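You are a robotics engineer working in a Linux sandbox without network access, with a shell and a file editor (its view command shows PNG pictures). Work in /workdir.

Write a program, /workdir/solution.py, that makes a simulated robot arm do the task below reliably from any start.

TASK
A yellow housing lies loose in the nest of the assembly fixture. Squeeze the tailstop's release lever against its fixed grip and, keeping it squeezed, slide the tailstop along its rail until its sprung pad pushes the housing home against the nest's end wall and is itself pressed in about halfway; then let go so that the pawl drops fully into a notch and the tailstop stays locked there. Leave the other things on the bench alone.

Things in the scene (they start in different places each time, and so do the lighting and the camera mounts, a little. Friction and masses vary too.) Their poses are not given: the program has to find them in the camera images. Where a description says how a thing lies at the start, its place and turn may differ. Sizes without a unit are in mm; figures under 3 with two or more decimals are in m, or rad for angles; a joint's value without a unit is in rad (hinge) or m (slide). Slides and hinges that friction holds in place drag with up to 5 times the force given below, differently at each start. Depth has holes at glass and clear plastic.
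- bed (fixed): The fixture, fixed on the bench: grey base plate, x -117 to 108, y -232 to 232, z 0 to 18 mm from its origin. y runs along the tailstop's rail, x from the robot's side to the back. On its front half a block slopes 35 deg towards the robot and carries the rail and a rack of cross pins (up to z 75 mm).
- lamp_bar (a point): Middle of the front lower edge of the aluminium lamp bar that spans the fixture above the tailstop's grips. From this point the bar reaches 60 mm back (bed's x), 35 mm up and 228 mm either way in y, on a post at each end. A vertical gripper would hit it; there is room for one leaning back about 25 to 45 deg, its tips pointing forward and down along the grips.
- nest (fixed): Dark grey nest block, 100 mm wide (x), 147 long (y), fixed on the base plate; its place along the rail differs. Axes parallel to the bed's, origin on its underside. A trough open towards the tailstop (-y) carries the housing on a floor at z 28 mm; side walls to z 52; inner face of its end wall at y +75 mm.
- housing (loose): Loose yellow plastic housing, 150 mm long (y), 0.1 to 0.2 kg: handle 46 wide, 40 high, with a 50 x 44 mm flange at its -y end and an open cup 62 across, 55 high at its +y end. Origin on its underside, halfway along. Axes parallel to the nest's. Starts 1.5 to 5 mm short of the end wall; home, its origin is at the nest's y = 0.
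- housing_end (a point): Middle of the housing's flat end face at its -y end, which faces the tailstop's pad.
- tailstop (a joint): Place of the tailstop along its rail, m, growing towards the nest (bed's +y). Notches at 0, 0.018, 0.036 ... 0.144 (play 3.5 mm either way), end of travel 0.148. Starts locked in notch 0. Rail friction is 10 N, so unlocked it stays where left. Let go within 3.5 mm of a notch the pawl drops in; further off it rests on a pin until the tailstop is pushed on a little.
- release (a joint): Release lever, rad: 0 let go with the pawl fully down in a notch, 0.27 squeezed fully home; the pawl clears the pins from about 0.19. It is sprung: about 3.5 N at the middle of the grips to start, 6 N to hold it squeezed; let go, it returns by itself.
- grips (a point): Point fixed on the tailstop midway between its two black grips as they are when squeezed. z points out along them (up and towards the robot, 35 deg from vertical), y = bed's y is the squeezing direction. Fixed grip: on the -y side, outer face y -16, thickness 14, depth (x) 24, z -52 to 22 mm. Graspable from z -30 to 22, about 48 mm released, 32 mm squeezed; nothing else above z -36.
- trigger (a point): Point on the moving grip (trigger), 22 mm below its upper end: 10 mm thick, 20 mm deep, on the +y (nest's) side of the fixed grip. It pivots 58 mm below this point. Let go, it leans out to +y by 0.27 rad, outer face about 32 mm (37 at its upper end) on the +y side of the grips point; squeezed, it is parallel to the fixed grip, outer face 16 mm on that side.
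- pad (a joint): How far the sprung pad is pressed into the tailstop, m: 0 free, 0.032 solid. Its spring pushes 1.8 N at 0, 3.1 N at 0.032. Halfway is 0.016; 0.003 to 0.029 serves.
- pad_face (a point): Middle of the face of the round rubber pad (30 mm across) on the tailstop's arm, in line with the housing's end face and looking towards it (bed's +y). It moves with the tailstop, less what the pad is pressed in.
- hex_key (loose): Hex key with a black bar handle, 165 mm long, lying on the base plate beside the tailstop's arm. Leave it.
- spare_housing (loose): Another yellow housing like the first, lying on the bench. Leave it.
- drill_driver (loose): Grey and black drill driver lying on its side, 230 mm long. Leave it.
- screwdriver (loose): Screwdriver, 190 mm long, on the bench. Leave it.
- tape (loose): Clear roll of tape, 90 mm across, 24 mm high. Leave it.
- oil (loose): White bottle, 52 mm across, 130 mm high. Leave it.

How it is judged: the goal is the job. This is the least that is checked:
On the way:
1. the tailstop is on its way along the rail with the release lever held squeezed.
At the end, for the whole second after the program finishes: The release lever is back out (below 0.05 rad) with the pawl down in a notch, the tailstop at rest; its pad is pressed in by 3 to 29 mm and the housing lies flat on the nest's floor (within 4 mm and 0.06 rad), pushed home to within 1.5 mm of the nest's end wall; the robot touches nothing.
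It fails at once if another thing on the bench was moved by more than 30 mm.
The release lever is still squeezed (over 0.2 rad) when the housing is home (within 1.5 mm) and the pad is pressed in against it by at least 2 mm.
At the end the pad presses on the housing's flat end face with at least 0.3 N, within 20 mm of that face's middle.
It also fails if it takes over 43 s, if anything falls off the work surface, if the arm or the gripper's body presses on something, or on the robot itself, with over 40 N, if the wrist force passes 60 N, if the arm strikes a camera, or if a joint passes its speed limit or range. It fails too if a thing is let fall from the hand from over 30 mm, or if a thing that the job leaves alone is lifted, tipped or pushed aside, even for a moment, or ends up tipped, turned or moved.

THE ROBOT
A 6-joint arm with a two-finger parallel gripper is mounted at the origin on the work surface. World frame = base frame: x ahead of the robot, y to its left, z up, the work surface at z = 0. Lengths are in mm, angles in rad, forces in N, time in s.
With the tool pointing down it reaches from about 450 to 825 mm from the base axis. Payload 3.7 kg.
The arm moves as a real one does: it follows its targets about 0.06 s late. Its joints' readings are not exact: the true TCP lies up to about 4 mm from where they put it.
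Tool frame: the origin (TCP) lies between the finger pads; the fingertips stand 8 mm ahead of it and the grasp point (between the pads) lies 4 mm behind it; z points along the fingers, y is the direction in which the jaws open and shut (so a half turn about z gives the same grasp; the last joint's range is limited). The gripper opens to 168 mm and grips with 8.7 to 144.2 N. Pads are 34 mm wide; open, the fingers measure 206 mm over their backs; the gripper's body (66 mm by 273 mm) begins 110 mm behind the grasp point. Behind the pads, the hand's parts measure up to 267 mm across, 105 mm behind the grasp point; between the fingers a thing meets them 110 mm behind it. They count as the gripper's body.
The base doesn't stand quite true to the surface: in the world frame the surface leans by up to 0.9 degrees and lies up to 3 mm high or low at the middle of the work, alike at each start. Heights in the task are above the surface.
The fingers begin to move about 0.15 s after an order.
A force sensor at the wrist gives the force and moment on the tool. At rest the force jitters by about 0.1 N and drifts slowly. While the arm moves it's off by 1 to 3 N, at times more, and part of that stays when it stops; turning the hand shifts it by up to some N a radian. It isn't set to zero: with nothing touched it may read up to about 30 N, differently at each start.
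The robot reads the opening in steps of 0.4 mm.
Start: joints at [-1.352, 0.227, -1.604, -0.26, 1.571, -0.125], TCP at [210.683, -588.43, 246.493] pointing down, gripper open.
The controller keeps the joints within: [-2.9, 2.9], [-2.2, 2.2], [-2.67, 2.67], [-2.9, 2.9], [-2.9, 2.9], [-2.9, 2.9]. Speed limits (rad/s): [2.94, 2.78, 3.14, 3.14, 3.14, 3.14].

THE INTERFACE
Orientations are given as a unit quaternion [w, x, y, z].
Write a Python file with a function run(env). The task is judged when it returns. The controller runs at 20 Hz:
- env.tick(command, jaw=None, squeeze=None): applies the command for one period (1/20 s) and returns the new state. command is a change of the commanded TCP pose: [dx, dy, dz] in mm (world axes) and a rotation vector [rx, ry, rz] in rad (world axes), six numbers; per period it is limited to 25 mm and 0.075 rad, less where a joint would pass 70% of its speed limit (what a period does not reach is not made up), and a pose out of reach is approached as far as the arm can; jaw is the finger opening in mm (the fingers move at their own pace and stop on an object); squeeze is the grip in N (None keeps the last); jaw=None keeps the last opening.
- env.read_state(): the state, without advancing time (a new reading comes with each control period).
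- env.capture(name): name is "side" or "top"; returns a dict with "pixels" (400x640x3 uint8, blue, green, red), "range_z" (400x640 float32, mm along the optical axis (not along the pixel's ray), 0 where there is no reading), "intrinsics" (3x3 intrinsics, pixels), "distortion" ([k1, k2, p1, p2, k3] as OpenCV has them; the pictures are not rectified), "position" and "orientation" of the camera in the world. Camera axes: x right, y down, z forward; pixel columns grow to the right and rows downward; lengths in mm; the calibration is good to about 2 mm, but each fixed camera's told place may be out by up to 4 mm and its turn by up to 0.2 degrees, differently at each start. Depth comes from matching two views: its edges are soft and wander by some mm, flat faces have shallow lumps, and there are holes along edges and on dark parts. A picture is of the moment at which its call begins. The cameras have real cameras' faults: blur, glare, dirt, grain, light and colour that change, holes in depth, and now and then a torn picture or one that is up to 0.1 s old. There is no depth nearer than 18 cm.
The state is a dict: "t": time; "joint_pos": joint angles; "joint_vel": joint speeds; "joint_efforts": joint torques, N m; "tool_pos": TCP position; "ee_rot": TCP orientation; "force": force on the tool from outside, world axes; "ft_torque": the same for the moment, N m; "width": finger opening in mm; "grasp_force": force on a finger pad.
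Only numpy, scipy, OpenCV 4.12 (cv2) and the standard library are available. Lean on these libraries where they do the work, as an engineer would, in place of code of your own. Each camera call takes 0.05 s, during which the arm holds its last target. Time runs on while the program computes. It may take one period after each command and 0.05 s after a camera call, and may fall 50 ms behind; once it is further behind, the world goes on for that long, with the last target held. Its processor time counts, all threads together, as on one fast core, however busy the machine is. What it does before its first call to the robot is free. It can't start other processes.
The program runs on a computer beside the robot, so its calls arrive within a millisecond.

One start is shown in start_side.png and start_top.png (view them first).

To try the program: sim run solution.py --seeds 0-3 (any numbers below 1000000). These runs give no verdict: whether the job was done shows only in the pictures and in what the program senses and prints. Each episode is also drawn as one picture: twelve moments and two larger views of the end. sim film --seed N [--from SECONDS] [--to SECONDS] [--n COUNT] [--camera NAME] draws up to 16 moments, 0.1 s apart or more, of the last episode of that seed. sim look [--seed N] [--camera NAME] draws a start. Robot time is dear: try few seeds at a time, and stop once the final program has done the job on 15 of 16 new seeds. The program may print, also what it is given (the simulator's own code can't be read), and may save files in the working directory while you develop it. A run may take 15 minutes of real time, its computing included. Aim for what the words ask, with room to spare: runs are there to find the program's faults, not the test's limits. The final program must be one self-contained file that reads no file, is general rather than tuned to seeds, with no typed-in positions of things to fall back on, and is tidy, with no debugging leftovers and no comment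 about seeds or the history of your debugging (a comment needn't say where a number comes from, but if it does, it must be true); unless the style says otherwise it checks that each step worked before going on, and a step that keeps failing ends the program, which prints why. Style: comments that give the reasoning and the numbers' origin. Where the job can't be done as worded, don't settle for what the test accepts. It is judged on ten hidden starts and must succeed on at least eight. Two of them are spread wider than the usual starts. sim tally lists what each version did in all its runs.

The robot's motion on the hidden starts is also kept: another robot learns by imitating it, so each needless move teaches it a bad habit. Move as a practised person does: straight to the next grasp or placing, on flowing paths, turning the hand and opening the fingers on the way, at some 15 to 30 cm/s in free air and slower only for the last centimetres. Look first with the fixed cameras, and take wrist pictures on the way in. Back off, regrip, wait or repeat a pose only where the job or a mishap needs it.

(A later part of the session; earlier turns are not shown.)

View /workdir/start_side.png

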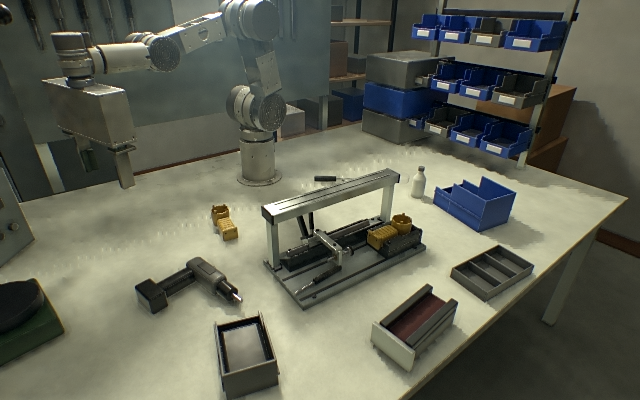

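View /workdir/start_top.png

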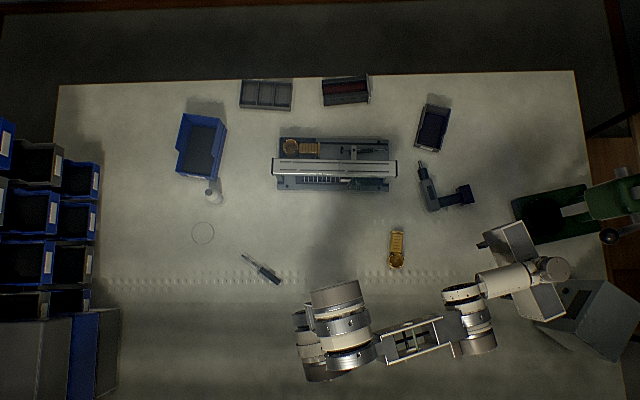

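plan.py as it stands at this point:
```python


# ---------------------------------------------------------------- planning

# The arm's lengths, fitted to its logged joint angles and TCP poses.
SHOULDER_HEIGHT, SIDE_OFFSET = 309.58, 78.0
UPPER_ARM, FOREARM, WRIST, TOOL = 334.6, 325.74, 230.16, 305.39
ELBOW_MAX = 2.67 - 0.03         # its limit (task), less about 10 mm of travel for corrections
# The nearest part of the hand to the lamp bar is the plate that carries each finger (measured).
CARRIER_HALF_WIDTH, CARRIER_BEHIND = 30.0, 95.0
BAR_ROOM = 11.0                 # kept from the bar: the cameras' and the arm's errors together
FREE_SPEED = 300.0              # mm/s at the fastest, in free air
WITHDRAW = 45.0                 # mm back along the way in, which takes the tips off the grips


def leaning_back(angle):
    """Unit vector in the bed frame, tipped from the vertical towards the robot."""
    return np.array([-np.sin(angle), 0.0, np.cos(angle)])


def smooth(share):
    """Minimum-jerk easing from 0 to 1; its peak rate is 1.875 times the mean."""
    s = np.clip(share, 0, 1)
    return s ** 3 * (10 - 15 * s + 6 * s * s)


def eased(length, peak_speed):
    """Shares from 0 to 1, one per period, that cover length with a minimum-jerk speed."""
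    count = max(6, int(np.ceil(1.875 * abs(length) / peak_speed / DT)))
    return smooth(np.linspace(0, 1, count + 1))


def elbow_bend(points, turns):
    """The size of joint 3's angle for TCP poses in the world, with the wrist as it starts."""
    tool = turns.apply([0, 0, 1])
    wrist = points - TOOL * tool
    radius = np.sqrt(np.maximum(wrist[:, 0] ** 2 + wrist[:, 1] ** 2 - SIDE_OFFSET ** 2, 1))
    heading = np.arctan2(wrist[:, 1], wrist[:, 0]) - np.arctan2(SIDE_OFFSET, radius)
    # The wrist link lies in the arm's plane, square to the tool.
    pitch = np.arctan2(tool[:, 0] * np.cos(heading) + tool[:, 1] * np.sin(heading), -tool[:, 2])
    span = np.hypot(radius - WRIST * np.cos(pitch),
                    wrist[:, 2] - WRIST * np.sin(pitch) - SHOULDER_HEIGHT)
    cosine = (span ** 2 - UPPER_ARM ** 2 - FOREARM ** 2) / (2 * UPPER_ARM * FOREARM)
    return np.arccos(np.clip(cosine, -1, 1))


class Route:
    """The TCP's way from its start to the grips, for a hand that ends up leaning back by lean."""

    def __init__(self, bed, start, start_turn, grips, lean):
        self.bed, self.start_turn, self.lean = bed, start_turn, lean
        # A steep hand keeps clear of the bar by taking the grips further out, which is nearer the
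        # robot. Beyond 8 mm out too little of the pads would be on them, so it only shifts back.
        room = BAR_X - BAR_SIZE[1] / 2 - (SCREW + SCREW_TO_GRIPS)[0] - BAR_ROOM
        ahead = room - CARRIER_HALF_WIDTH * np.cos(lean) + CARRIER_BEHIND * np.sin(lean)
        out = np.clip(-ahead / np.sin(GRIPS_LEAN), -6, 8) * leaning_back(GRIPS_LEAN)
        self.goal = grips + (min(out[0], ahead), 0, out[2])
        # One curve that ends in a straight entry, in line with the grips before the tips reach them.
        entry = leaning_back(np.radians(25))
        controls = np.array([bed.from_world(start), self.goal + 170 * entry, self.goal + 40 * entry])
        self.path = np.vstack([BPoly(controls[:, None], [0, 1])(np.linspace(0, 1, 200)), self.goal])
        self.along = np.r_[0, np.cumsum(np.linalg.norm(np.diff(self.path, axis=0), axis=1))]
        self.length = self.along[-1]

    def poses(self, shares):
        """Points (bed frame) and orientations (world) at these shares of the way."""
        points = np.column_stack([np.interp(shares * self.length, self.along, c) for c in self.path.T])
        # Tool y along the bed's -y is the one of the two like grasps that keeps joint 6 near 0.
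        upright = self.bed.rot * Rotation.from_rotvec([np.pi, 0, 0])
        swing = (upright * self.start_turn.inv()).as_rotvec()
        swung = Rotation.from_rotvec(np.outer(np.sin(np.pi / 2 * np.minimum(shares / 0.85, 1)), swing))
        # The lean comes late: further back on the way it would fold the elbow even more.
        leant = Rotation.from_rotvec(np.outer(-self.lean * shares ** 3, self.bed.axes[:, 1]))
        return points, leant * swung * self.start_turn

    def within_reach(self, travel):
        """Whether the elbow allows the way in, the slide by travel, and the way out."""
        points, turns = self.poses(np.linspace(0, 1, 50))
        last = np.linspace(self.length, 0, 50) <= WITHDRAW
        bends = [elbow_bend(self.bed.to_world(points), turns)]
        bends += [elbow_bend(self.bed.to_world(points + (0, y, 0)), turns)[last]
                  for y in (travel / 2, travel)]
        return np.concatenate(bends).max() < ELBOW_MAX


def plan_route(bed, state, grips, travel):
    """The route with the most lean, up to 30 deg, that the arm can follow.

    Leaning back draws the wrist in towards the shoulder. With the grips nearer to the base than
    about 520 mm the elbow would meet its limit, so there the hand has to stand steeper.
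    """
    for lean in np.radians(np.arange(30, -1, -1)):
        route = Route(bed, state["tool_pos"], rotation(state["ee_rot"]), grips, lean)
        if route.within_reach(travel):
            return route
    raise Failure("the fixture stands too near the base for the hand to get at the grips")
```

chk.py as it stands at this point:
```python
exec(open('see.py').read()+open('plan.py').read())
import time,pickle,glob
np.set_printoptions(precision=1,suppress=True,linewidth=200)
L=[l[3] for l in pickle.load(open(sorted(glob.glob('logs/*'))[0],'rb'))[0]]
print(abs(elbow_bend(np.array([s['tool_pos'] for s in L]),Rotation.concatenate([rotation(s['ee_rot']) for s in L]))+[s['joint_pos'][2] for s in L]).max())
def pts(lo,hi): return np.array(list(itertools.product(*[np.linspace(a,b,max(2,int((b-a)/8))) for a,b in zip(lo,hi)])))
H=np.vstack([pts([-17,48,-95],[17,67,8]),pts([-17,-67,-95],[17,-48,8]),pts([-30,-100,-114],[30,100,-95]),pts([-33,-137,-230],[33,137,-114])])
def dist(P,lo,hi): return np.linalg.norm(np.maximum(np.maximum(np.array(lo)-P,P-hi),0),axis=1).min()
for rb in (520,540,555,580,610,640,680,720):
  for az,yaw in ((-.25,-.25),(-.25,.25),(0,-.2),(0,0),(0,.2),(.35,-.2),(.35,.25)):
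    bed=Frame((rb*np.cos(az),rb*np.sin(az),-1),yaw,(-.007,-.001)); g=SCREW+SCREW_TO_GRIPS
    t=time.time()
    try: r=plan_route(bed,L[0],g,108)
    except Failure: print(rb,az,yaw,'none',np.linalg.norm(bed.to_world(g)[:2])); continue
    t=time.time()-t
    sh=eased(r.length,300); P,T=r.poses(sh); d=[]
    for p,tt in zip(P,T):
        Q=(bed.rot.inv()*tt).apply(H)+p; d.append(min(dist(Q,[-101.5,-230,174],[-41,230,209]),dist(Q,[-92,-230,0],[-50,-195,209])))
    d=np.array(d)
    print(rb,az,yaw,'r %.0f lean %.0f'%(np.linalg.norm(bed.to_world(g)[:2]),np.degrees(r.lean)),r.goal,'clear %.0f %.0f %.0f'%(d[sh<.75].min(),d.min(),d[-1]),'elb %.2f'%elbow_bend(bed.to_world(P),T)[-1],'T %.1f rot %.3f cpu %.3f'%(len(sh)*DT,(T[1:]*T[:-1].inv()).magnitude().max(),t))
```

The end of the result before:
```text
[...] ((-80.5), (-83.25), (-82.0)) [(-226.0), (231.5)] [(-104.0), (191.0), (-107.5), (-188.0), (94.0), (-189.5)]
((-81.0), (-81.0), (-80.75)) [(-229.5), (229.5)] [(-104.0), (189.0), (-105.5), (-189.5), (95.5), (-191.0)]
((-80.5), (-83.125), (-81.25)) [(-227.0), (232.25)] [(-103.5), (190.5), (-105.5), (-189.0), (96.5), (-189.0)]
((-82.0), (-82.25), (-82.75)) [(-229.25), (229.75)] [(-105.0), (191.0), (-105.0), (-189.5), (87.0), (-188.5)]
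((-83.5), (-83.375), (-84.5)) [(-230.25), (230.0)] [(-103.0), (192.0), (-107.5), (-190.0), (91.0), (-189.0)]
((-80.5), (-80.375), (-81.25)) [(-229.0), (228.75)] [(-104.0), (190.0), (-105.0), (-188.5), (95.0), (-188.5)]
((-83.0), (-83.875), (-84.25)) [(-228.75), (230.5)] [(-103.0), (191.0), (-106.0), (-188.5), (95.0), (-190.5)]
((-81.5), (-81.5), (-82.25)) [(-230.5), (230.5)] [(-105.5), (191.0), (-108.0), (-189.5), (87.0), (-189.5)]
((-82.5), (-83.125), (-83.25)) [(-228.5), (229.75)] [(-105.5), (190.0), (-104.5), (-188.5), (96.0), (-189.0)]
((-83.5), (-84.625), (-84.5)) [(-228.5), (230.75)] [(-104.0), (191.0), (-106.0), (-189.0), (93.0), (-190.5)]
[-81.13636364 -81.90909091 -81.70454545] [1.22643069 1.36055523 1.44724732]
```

```bash
cd /workdir; python3 - <<'E'
s=open('see.py').read()
s=s.replace("[31.5, -80.5, 97.0]","[31.5, -81.0, 97.0]").replace("[-144.5, -10.0, 6.0]","[-144.5, -9.5, 6.0]")
open('see.py','w').write(s)
E
cat > move.py <<'E'


# ---------------------------------------------------------------- moving

OPEN = 104.0            # 15 mm to spare beside the released trigger, whose top is 37 off centre
GENTLE = 12.0           # twice the lever's spring, and too weak to wrench an off-centre hand
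FIRM = 70.0             # keeps the lever home while one finger pushes with up to 50 N (task)
GIVE = np.array([0.01, 0.05, 0.01])  # mm per period and N; the arm is softest along the rail
FLEX = 0.04
PUSH_MAX = 58.0         # the rail may drag with 50 N and the pad adds 3; the wrist's limit is 60
TRIES = 3


class Hand:
    """The robot, with its steps, position and force in the bed frame."""

    def __init__(self, env, bed):
        self.env, self.bed = env, bed
        self.state = env.read_state()
        self.tare()

    def tare(self):
        self.zero = self.state["force"]

    @property
    def force(self):
        return (self.state["force"] - self.zero) @ self.bed.axes

    @property
    def position(self):
        return self.bed.from_world(self.state["tool_pos"])

    @property
    def along_rail(self):
        return self.position[1] + FLEX * self.force[1]

    def step(self, move, turn=(0, 0, 0), jaw=None, squeeze=None):
        self.state = self.env.tick(np.r_[self.bed.axes @ move, turn], jaw, squeeze)

    def give(self):
        """A step that yields to the force, beyond the sensor's error and the lever's 6 N in +y."""
        return GIVE * (self.force - np.clip(self.force, -2, (2, 7, 2)))


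def enter(hand, route, start):
    """Follow the route from the share start to its end; returns the share at which it stopped."""
    shares = start + (1 - start) * eased((1 - start) * route.length, FREE_SPEED if start == 0 else 80)
    for share, move, turn in route.steps(shares):
        left = (1 - share) * route.length
        # The fingers take 0.3 s to reach the trigger, about as long as the last 4 mm take.
        hand.step(move, turn, jaw=OPEN if left > 4 else 0, squeeze=GENTLE)
        if left > 100:  # still in free air, where turning the hand shifts the reading
            hand.tare()
        elif left > 4 and np.linalg.norm(hand.force) > 15:
            return share
    return 1.0


def withdraw(hand, route, start=1.0, aside=(0, 0, 0)):
    """Go back along the route from the share start, with the fingers open; returns the new share."""
    shares = eased(WITHDRAW, 100)
    back = start - shares * WITHDRAW / route.length
    for part, (_, move, turn) in zip(np.diff(shares), route.steps(back)):
        hand.step(move + part * np.array(aside), turn, jaw=OPEN)
    return back[-1]


def approach(hand, route):
    """Bring the open fingers round the grips."""
    share = 0
    for attempt in range(TRIES):
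        share = enter(hand, route, share)
        if share == 1:
            if np.linalg.norm(hand.position - route.goal) > 6 + 4 * attempt:
                raise Failure("the arm did not arrive at the grips")
            return
        # Only the lamp bar is near the way in, so try again further from it.
        share = withdraw(hand, route, share, aside=(-4, 0, 0))
    raise Failure("the hand keeps meeting something on its way to the grips")


def squeeze(hand):
    """Close gently, letting the grips centre the hand, then grip firmly."""
    hand.tare()
    for _ in range(30):
        hand.step(hand.give(), jaw=0, squeeze=GENTLE)
        if hand.state["width"] < SQUEEZED + 3:
            break
    for force in np.linspace(GENTLE, FIRM, 5)[1:]:
        hand.step(hand.give(), squeeze=force)
    # 3 mm too wide would still leave the lever above 0.22 rad, where the pawl clears the pins.
    if not -5 < hand.state["width"] - SQUEEZED < 3:
        raise Failure(f"the fingers closed to {hand.state['width']:.0f} mm, not on the squeezed grips")


def slide(hand, distance):
    """Slide the tailstop by distance, yielding across the rail.

    The arm gives some mm under the rail's drag, so it is steered by where it is, not by a plan.
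    """
    goal, way, step = hand.along_rail + distance, np.sign(distance), 0.0
    for _ in range(160):
        left = way * (goal - hand.along_rail)
        if left < 0.5:
            return
        load = np.linalg.norm(hand.force)
        # Up to 10 cm/s, slowing as the goal or the force limit comes near.
        step = min(step + 0.5, 5.0, 0.2 * left + 0.2, 0.2 * (PUSH_MAX - load))
        hand.step(hand.give() * (1, 0, 1) + (0, way * step, 0))
        if hand.state["width"] < SQUEEZED - 8:
            raise Failure("the grips slipped out of the fingers")
    raise Failure("the tailstop will not slide")


def let_go(hand):
    """Open the fingers; True if the trigger followed its finger right out, so the pawl is down.

    The trigger's top swings out 21 mm with the pawl in a notch, and 6 mm with it on a pin.
    """
    def finger():
        return hand.along_rail + hand.state["width"] / 2

    start, swing = finger(), 0.0
    for jaw in np.minimum(SQUEEZED + 4 * np.arange(1, 30), OPEN):  # slow enough for it to keep up
        hand.step(hand.give(), jaw=jaw)
        if hand.state["grasp_force"] > 0.3:
            swing = finger() - start
        elif finger() - start > 21:
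            break
    print('swing', swing)
    return swing > 14


# ---------------------------------------------------------------- the job

def retried(look):
    """The result of look(), given fresh pictures a few times if it fails."""
    for _ in range(TRIES - 1):
        try:
            return look()
        except Failure:
            pass
    return look()


def survey(env):
    """The bed's pose, the grips point, the screw's y and the y of the housing's end."""
    top, side = View(env, "top"), View(env, "side")
    bed = find_bed(top, side)
    screw = find_screw(top, bed, SCREW[1])
    grips = bed.from_world(sight_grips(side, bed, bed.to_world(screw + SCREW_TO_GRIPS)))
    return bed, grips, screw[1], find_housing_end(top, bed)


def notch_for(home):
    """The screw's y in the notch that presses the pad in nearest to halfway on an end face at home."""
    notch = round((home + PAD_HALF - SCREW_TO_PAD - SCREW[1]) / PITCH)
    if not 0 < notch <= LAST_NOTCH:
        raise Failure("no notch of the rack suits the housing's place")
    return SCREW[1] + notch * PITCH


def place(env, hand, screw, target):
    """Slide the squeezed tailstop, its screw at about y = screw, until the top view has it at target.

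    Returns the y of the housing's end as seen then.
    """
    def look():
        top = View(env, "top")
        return find_screw(top, hand.bed, screw)[1], find_housing_end(top, hand.bed)

    # Squeezing may have shifted the tailstop, so this begins with a look too.
    for _ in range(TRIES + 1):
        screw, end = retried(look)
        print('look', screw, target, end, hand.position, hand.force)
        if abs(target - screw) <= 1.5:  # leaves 2 of the notch's 3.5 mm play for the camera's error
            return end
        slide(hand, target - screw)
        screw = target
    raise Failure("the tailstop does not come to its notch")


def clamp(env):
    bed, grips, screw, end = retried(lambda: survey(env))
    target = notch_for(end + HOUSING_SHORT)
    hand = Hand(env, bed)
    route = plan_route(bed, hand.state, grips, target - screw)
    print(bed.origin, bed.rot.as_rotvec(), screw, end, 'lean', np.degrees(route.lean), route.goal - grips)
    approach(hand, route)

    # Should the pawl stay on a pin, the notch must lie a little further on or a little further back.
    for shift in (0, 3, -3):
        squeeze(hand)
        home = place(env, hand, screw, target + shift)
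        # Now that the housing is home its place is known better, and the next notch may suit better.
        if abs(target + SCREW_TO_PAD - home - PAD_HALF) > PITCH / 2 + 1.5:
            screw, target = target + shift, notch_for(home)
            home = place(env, hand, screw, target + shift)
        screw = target + shift
        pressed = screw + SCREW_TO_PAD - home
        if not PAD_RANGE[0] < pressed < PAD_RANGE[1]:
            raise Failure(f"the pad would be pressed in by {pressed:.0f} mm")
        if let_go(hand):
            withdraw(hand, route)
            print(f"Locked, with the pad pressed in by about {pressed:.0f} mm.")
            return
    raise Failure("the pawl does not drop into the notch")


def run(env):
    try:
        clamp(env)
    except Failure as failure:
        print(f"Stopped: {failure}.")
E
python3 - <<'E'
s=open('plan.py').read()
s=s.replace('''    def within_reach''','''    def steps(self, shares):
        """(share reached, move, turn) for each period of a run through these shares."""
        points, turns = self.poses(shares)
        return zip(shares[1:], np.diff(points, axis=0), (turns[1:] * turns[:-1].inv()).as_rotvec())

    def within_reach''')
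open('plan.py','w').write(s)
s=open('chk.py').read()
s=s.replace("def pts(",'''def ik(P,T):
    tool=T.apply([0,0,1]); w=P-TOOL*tool; rad=np.sqrt(w[:,0]**2+w[:,1]**2-78**2); h=np.arctan2(w[:,1],w[:,0])-np.arctan2(78,rad)
    pitch=np.arctan2(tool[:,0]*np.cos(h)+tool[:,1]*np.sin(h),-tool[:,2]); b=elbow_bend(P,T)
    q2=np.arctan2(rad-WRIST*np.cos(pitch),w[:,2]-WRIST*np.sin(pitch)-SHOULDER_HEIGHT)-np.arctan2(FOREARM*np.sin(b),UPPER_ARM+FOREARM*np.cos(b))
    return np.c_[h,q2,-b,np.pi/2-pitch-q2-b]
def pts(''').replace("'T %.1f","abs(np.diff(ik(bed.to_world(P),T),axis=0)).max(0)/.05/[2.94,2.78,3.14,3.14]*100,ik(bed.to_world(P),T).min(0)[1:],'T %.1f").replace("(520,540,555,580,610,640,680,720)","(530,560,610,680)")
open('chk.py','w').write(s)
E
python3 chk.py
```

```text
1.3322676295501878e-15
530 -0.25 -0.25 r 427 lean 4 [-135.8  -90.5  109.6] clear 61 11 11 elb 2.61 [19.3 23.9 17.9 30. ] [-0.6 -2.6 -0.9] T 3.3 rot 0.040 cpu 0.010
530 -0.25 0.25 r 493 lean 8 [-129.   -90.5  109.6] clear 69 11 11 elb 2.41 [16.4 17.4 15.6 26.6] [-0.3 -2.4 -0.9] T 3.0 rot 0.068 cpu 0.009
530 0 -0.2 r 407 lean 2 [-139.2  -90.5  109.6] clear 69 11 11 elb 2.63 [24.5 24.5 16.6 27.3] [-0.7 -2.6 -0.8] T 4.0 rot 0.035 cpu 0.011
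530 0 0 r 427 lean 4 [-135.8  -90.5  109.6] clear 83 11 11 elb 2.61 [22.3 22.4 16.2 27.5] [-0.6 -2.6 -0.9] T 3.9 rot 0.043 cpu 0.009
530 0 0.2 r 452 lean 4 [-135.8  -90.5  109.6] clear 96 11 11 elb 2.53 [20.9 20.1 15.6 25.1] [-0.5 -2.5 -0.9] T 3.7 rot 0.052 cpu 0.009
530 0.35 -0.2 r 388 lean 0 [-142.5  -90.5  109.6] clear 57 11 11 elb 2.64 [33.6 28.5 15.8 25.1] [-1.  -2.6 -0.7] T 5.1 rot 0.027 cpu 0.011
530 0.35 0.25 r 417 lean 3 [-137.5  -90.5  109.6] clear 114 11 11 elb 2.62 [27.8 24.5 15.5 25.3] [-0.8 -2.6 -0.8] T 4.7 rot 0.043 cpu 0.011
560 -0.25 -0.25 r 457 lean 9 [-127.3  -90.5  109.6] clear 58 11 11 elb 2.60 [18.9 23.6 16.9 34.1] [-0.5 -2.6 -1.1] T 3.3 rot 0.040 cpu 0.008
560 -0.25 0.25 r 522 lean 15 [-116.9  -90.5  108.6] clear 64 11 11 elb 2.39 [15.7 18.  14.3 30. ] [-0.2 -2.4 -1.1] T 3.1 rot 0.066 cpu 0.006
560 0 -0.2 r 437 lean 7 [-130.7  -90.5  109.6] clear 67 11 11 elb 2.63 [23.3 22.7 15.5 30.2] [-0.6 -2.6 -1. ] T 4.1 rot 0.034 cpu 0.009
560 0 0 r 457 lean 9 [-127.3  -90.5  109.6] clear 78 11 11 elb 2.60 [21.4 22.4 15.2 30.7] [-0.5 -2.6 -1.1] T 3.9 rot 0.042 cpu 0.008
560 0 0.2 r 481 lean 9 [-127.3  -90.5  109.6] clear 88 11 11 elb 2.51 [19.9 19.6 14.3 27.4] [-0.4 -2.5 -1. ] T 3.8 rot 0.051 cpu 0.008
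560 0.35 -0.2 r 417 lean 5 [-134.1  -90.5  109.6] clear 59 11 11 elb 2.63 [32.  26.2 15.3 26.4] [-0.9 -2.6 -0.9] T 5.2 rot 0.027 cpu 0.009
560 0.35 0.25 r 446 lean 9 [-127.3  -90.5  109.6] clear 111 11 11 elb 2.63 [26.  22.7 14.7 28.4] [-0.7 -2.6 -1.1] T 4.8 rot 0.041 cpu 0.008
610 -0.25 -0.25 r 506 lean 22 [-109.6  -90.5   98.1] clear 49 16 16 elb 2.61 [17.3 35.6 18.1 50. ] [-0.3 -2.6 -1.7] T 3.4 rot 0.039 cpu 0.004
610 -0.25 0.25 r 571 lean 29 [-109.6  -90.5   98.1] clear 63 21 27 elb 2.38 [14.5 24.3 16.  39.1] [-0.1 -2.4 -1.5] T 3.2 rot 0.063 cpu 0.001
610 0 -0.2 r 487 lean 19 [-109.9  -90.5   98.6] clear 54 11 11 elb 2.63 [21.6 32.8 14.3 41.9] [-0.5 -2.6 -1.7] T 4.2 rot 0.033 cpu 0.004
610 0 0 r 506 lean 22 [-109.6  -90.5   98.1] clear 74 16 16 elb 2.61 [19.2 33.  13.6 43.3] [-0.4 -2.6 -1.7] T 4.1 rot 0.040 cpu 0.003
610 0 0.2 r 530 lean 22 [-109.6  -90.5   98.1] clear 85 16 16 elb 2.51 [17.9 26.7 12.5 37.3] [-0.3 -2.5 -1.6] T 4.0 rot 0.048 cpu 0.003
610 0.35 -0.2 r 467 lean 17 [-113.4  -90.5  103.6] clear 50 11 11 elb 2.63 [29.4 28.9 14.3 31.6] [-0.8 -2.6 -1.5] T 5.4 rot 0.026 cpu 0.005
610 0.35 0.25 r 496 lean 21 [-109.6  -90.5   98.1] clear 100 14 14 elb 2.63 [23.5 31.8 13.7 37.6] [-0.6 -2.6 -1.7] T 5.1 rot 0.039 cpu 0.004
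680 -0.25 -0.25 r 575 lean 30 [-109.6  -90.5   98.1] clear 58 22 28 elb 2.45 [16.6 37.5 16.7 52.7] [-0.1 -2.5 -2. ] T 3.6 rot 0.037 cpu 0.001
680 -0.25 0.25 r 639 lean 30 [-109.6  -90.5   98.1] clear 79 22 28 elb 2.17 [14.8 20.8 11.5 34.8] [ 0.1 -2.2 -1.4] T 3.4 rot 0.059 cpu 0.001
680 0 -0.2 r 556 lean 30 [-109.6  -90.5   98.1] clear 67 22 28 elb 2.49 [20.1 38.7 12.4 47. ] [-0.3 -2.5 -2.1] T 4.4 rot 0.032 cpu 0.001
680 0 0 r 575 lean 30 [-109.6  -90.5   98.1] clear 83 22 28 elb 2.45 [18.2 34.2 11.7 44.3] [-0.2 -2.5 -2. ] T 4.3 rot 0.039 cpu 0.001
680 0 0.2 r 598 lean 30 [-109.6  -90.5   98.1] clear 99 22 28 elb 2.36 [17.  28.  10.2 38.6] [-0.1 -2.4 -1.8] T 4.2 rot 0.045 cpu 0.001
680 0.35 -0.2 r 537 lean 30 [-109.6  -90.5   98.1] clear 56 23 28 elb 2.50 [27.5 33.4 13.3 33.9] [-0.7 -2.6 -2. ] T 5.6 rot 0.025 cpu 0.001
680 0.35 0.25 r 565 lean 30 [-109.6  -90.5   98.1] clear 120 23 28 elb 2.47 [21.7 33.  12.2 38.2] [-0.5 -2.5 -2. ] T 5.4 rot 0.037 cpu 0.001
```

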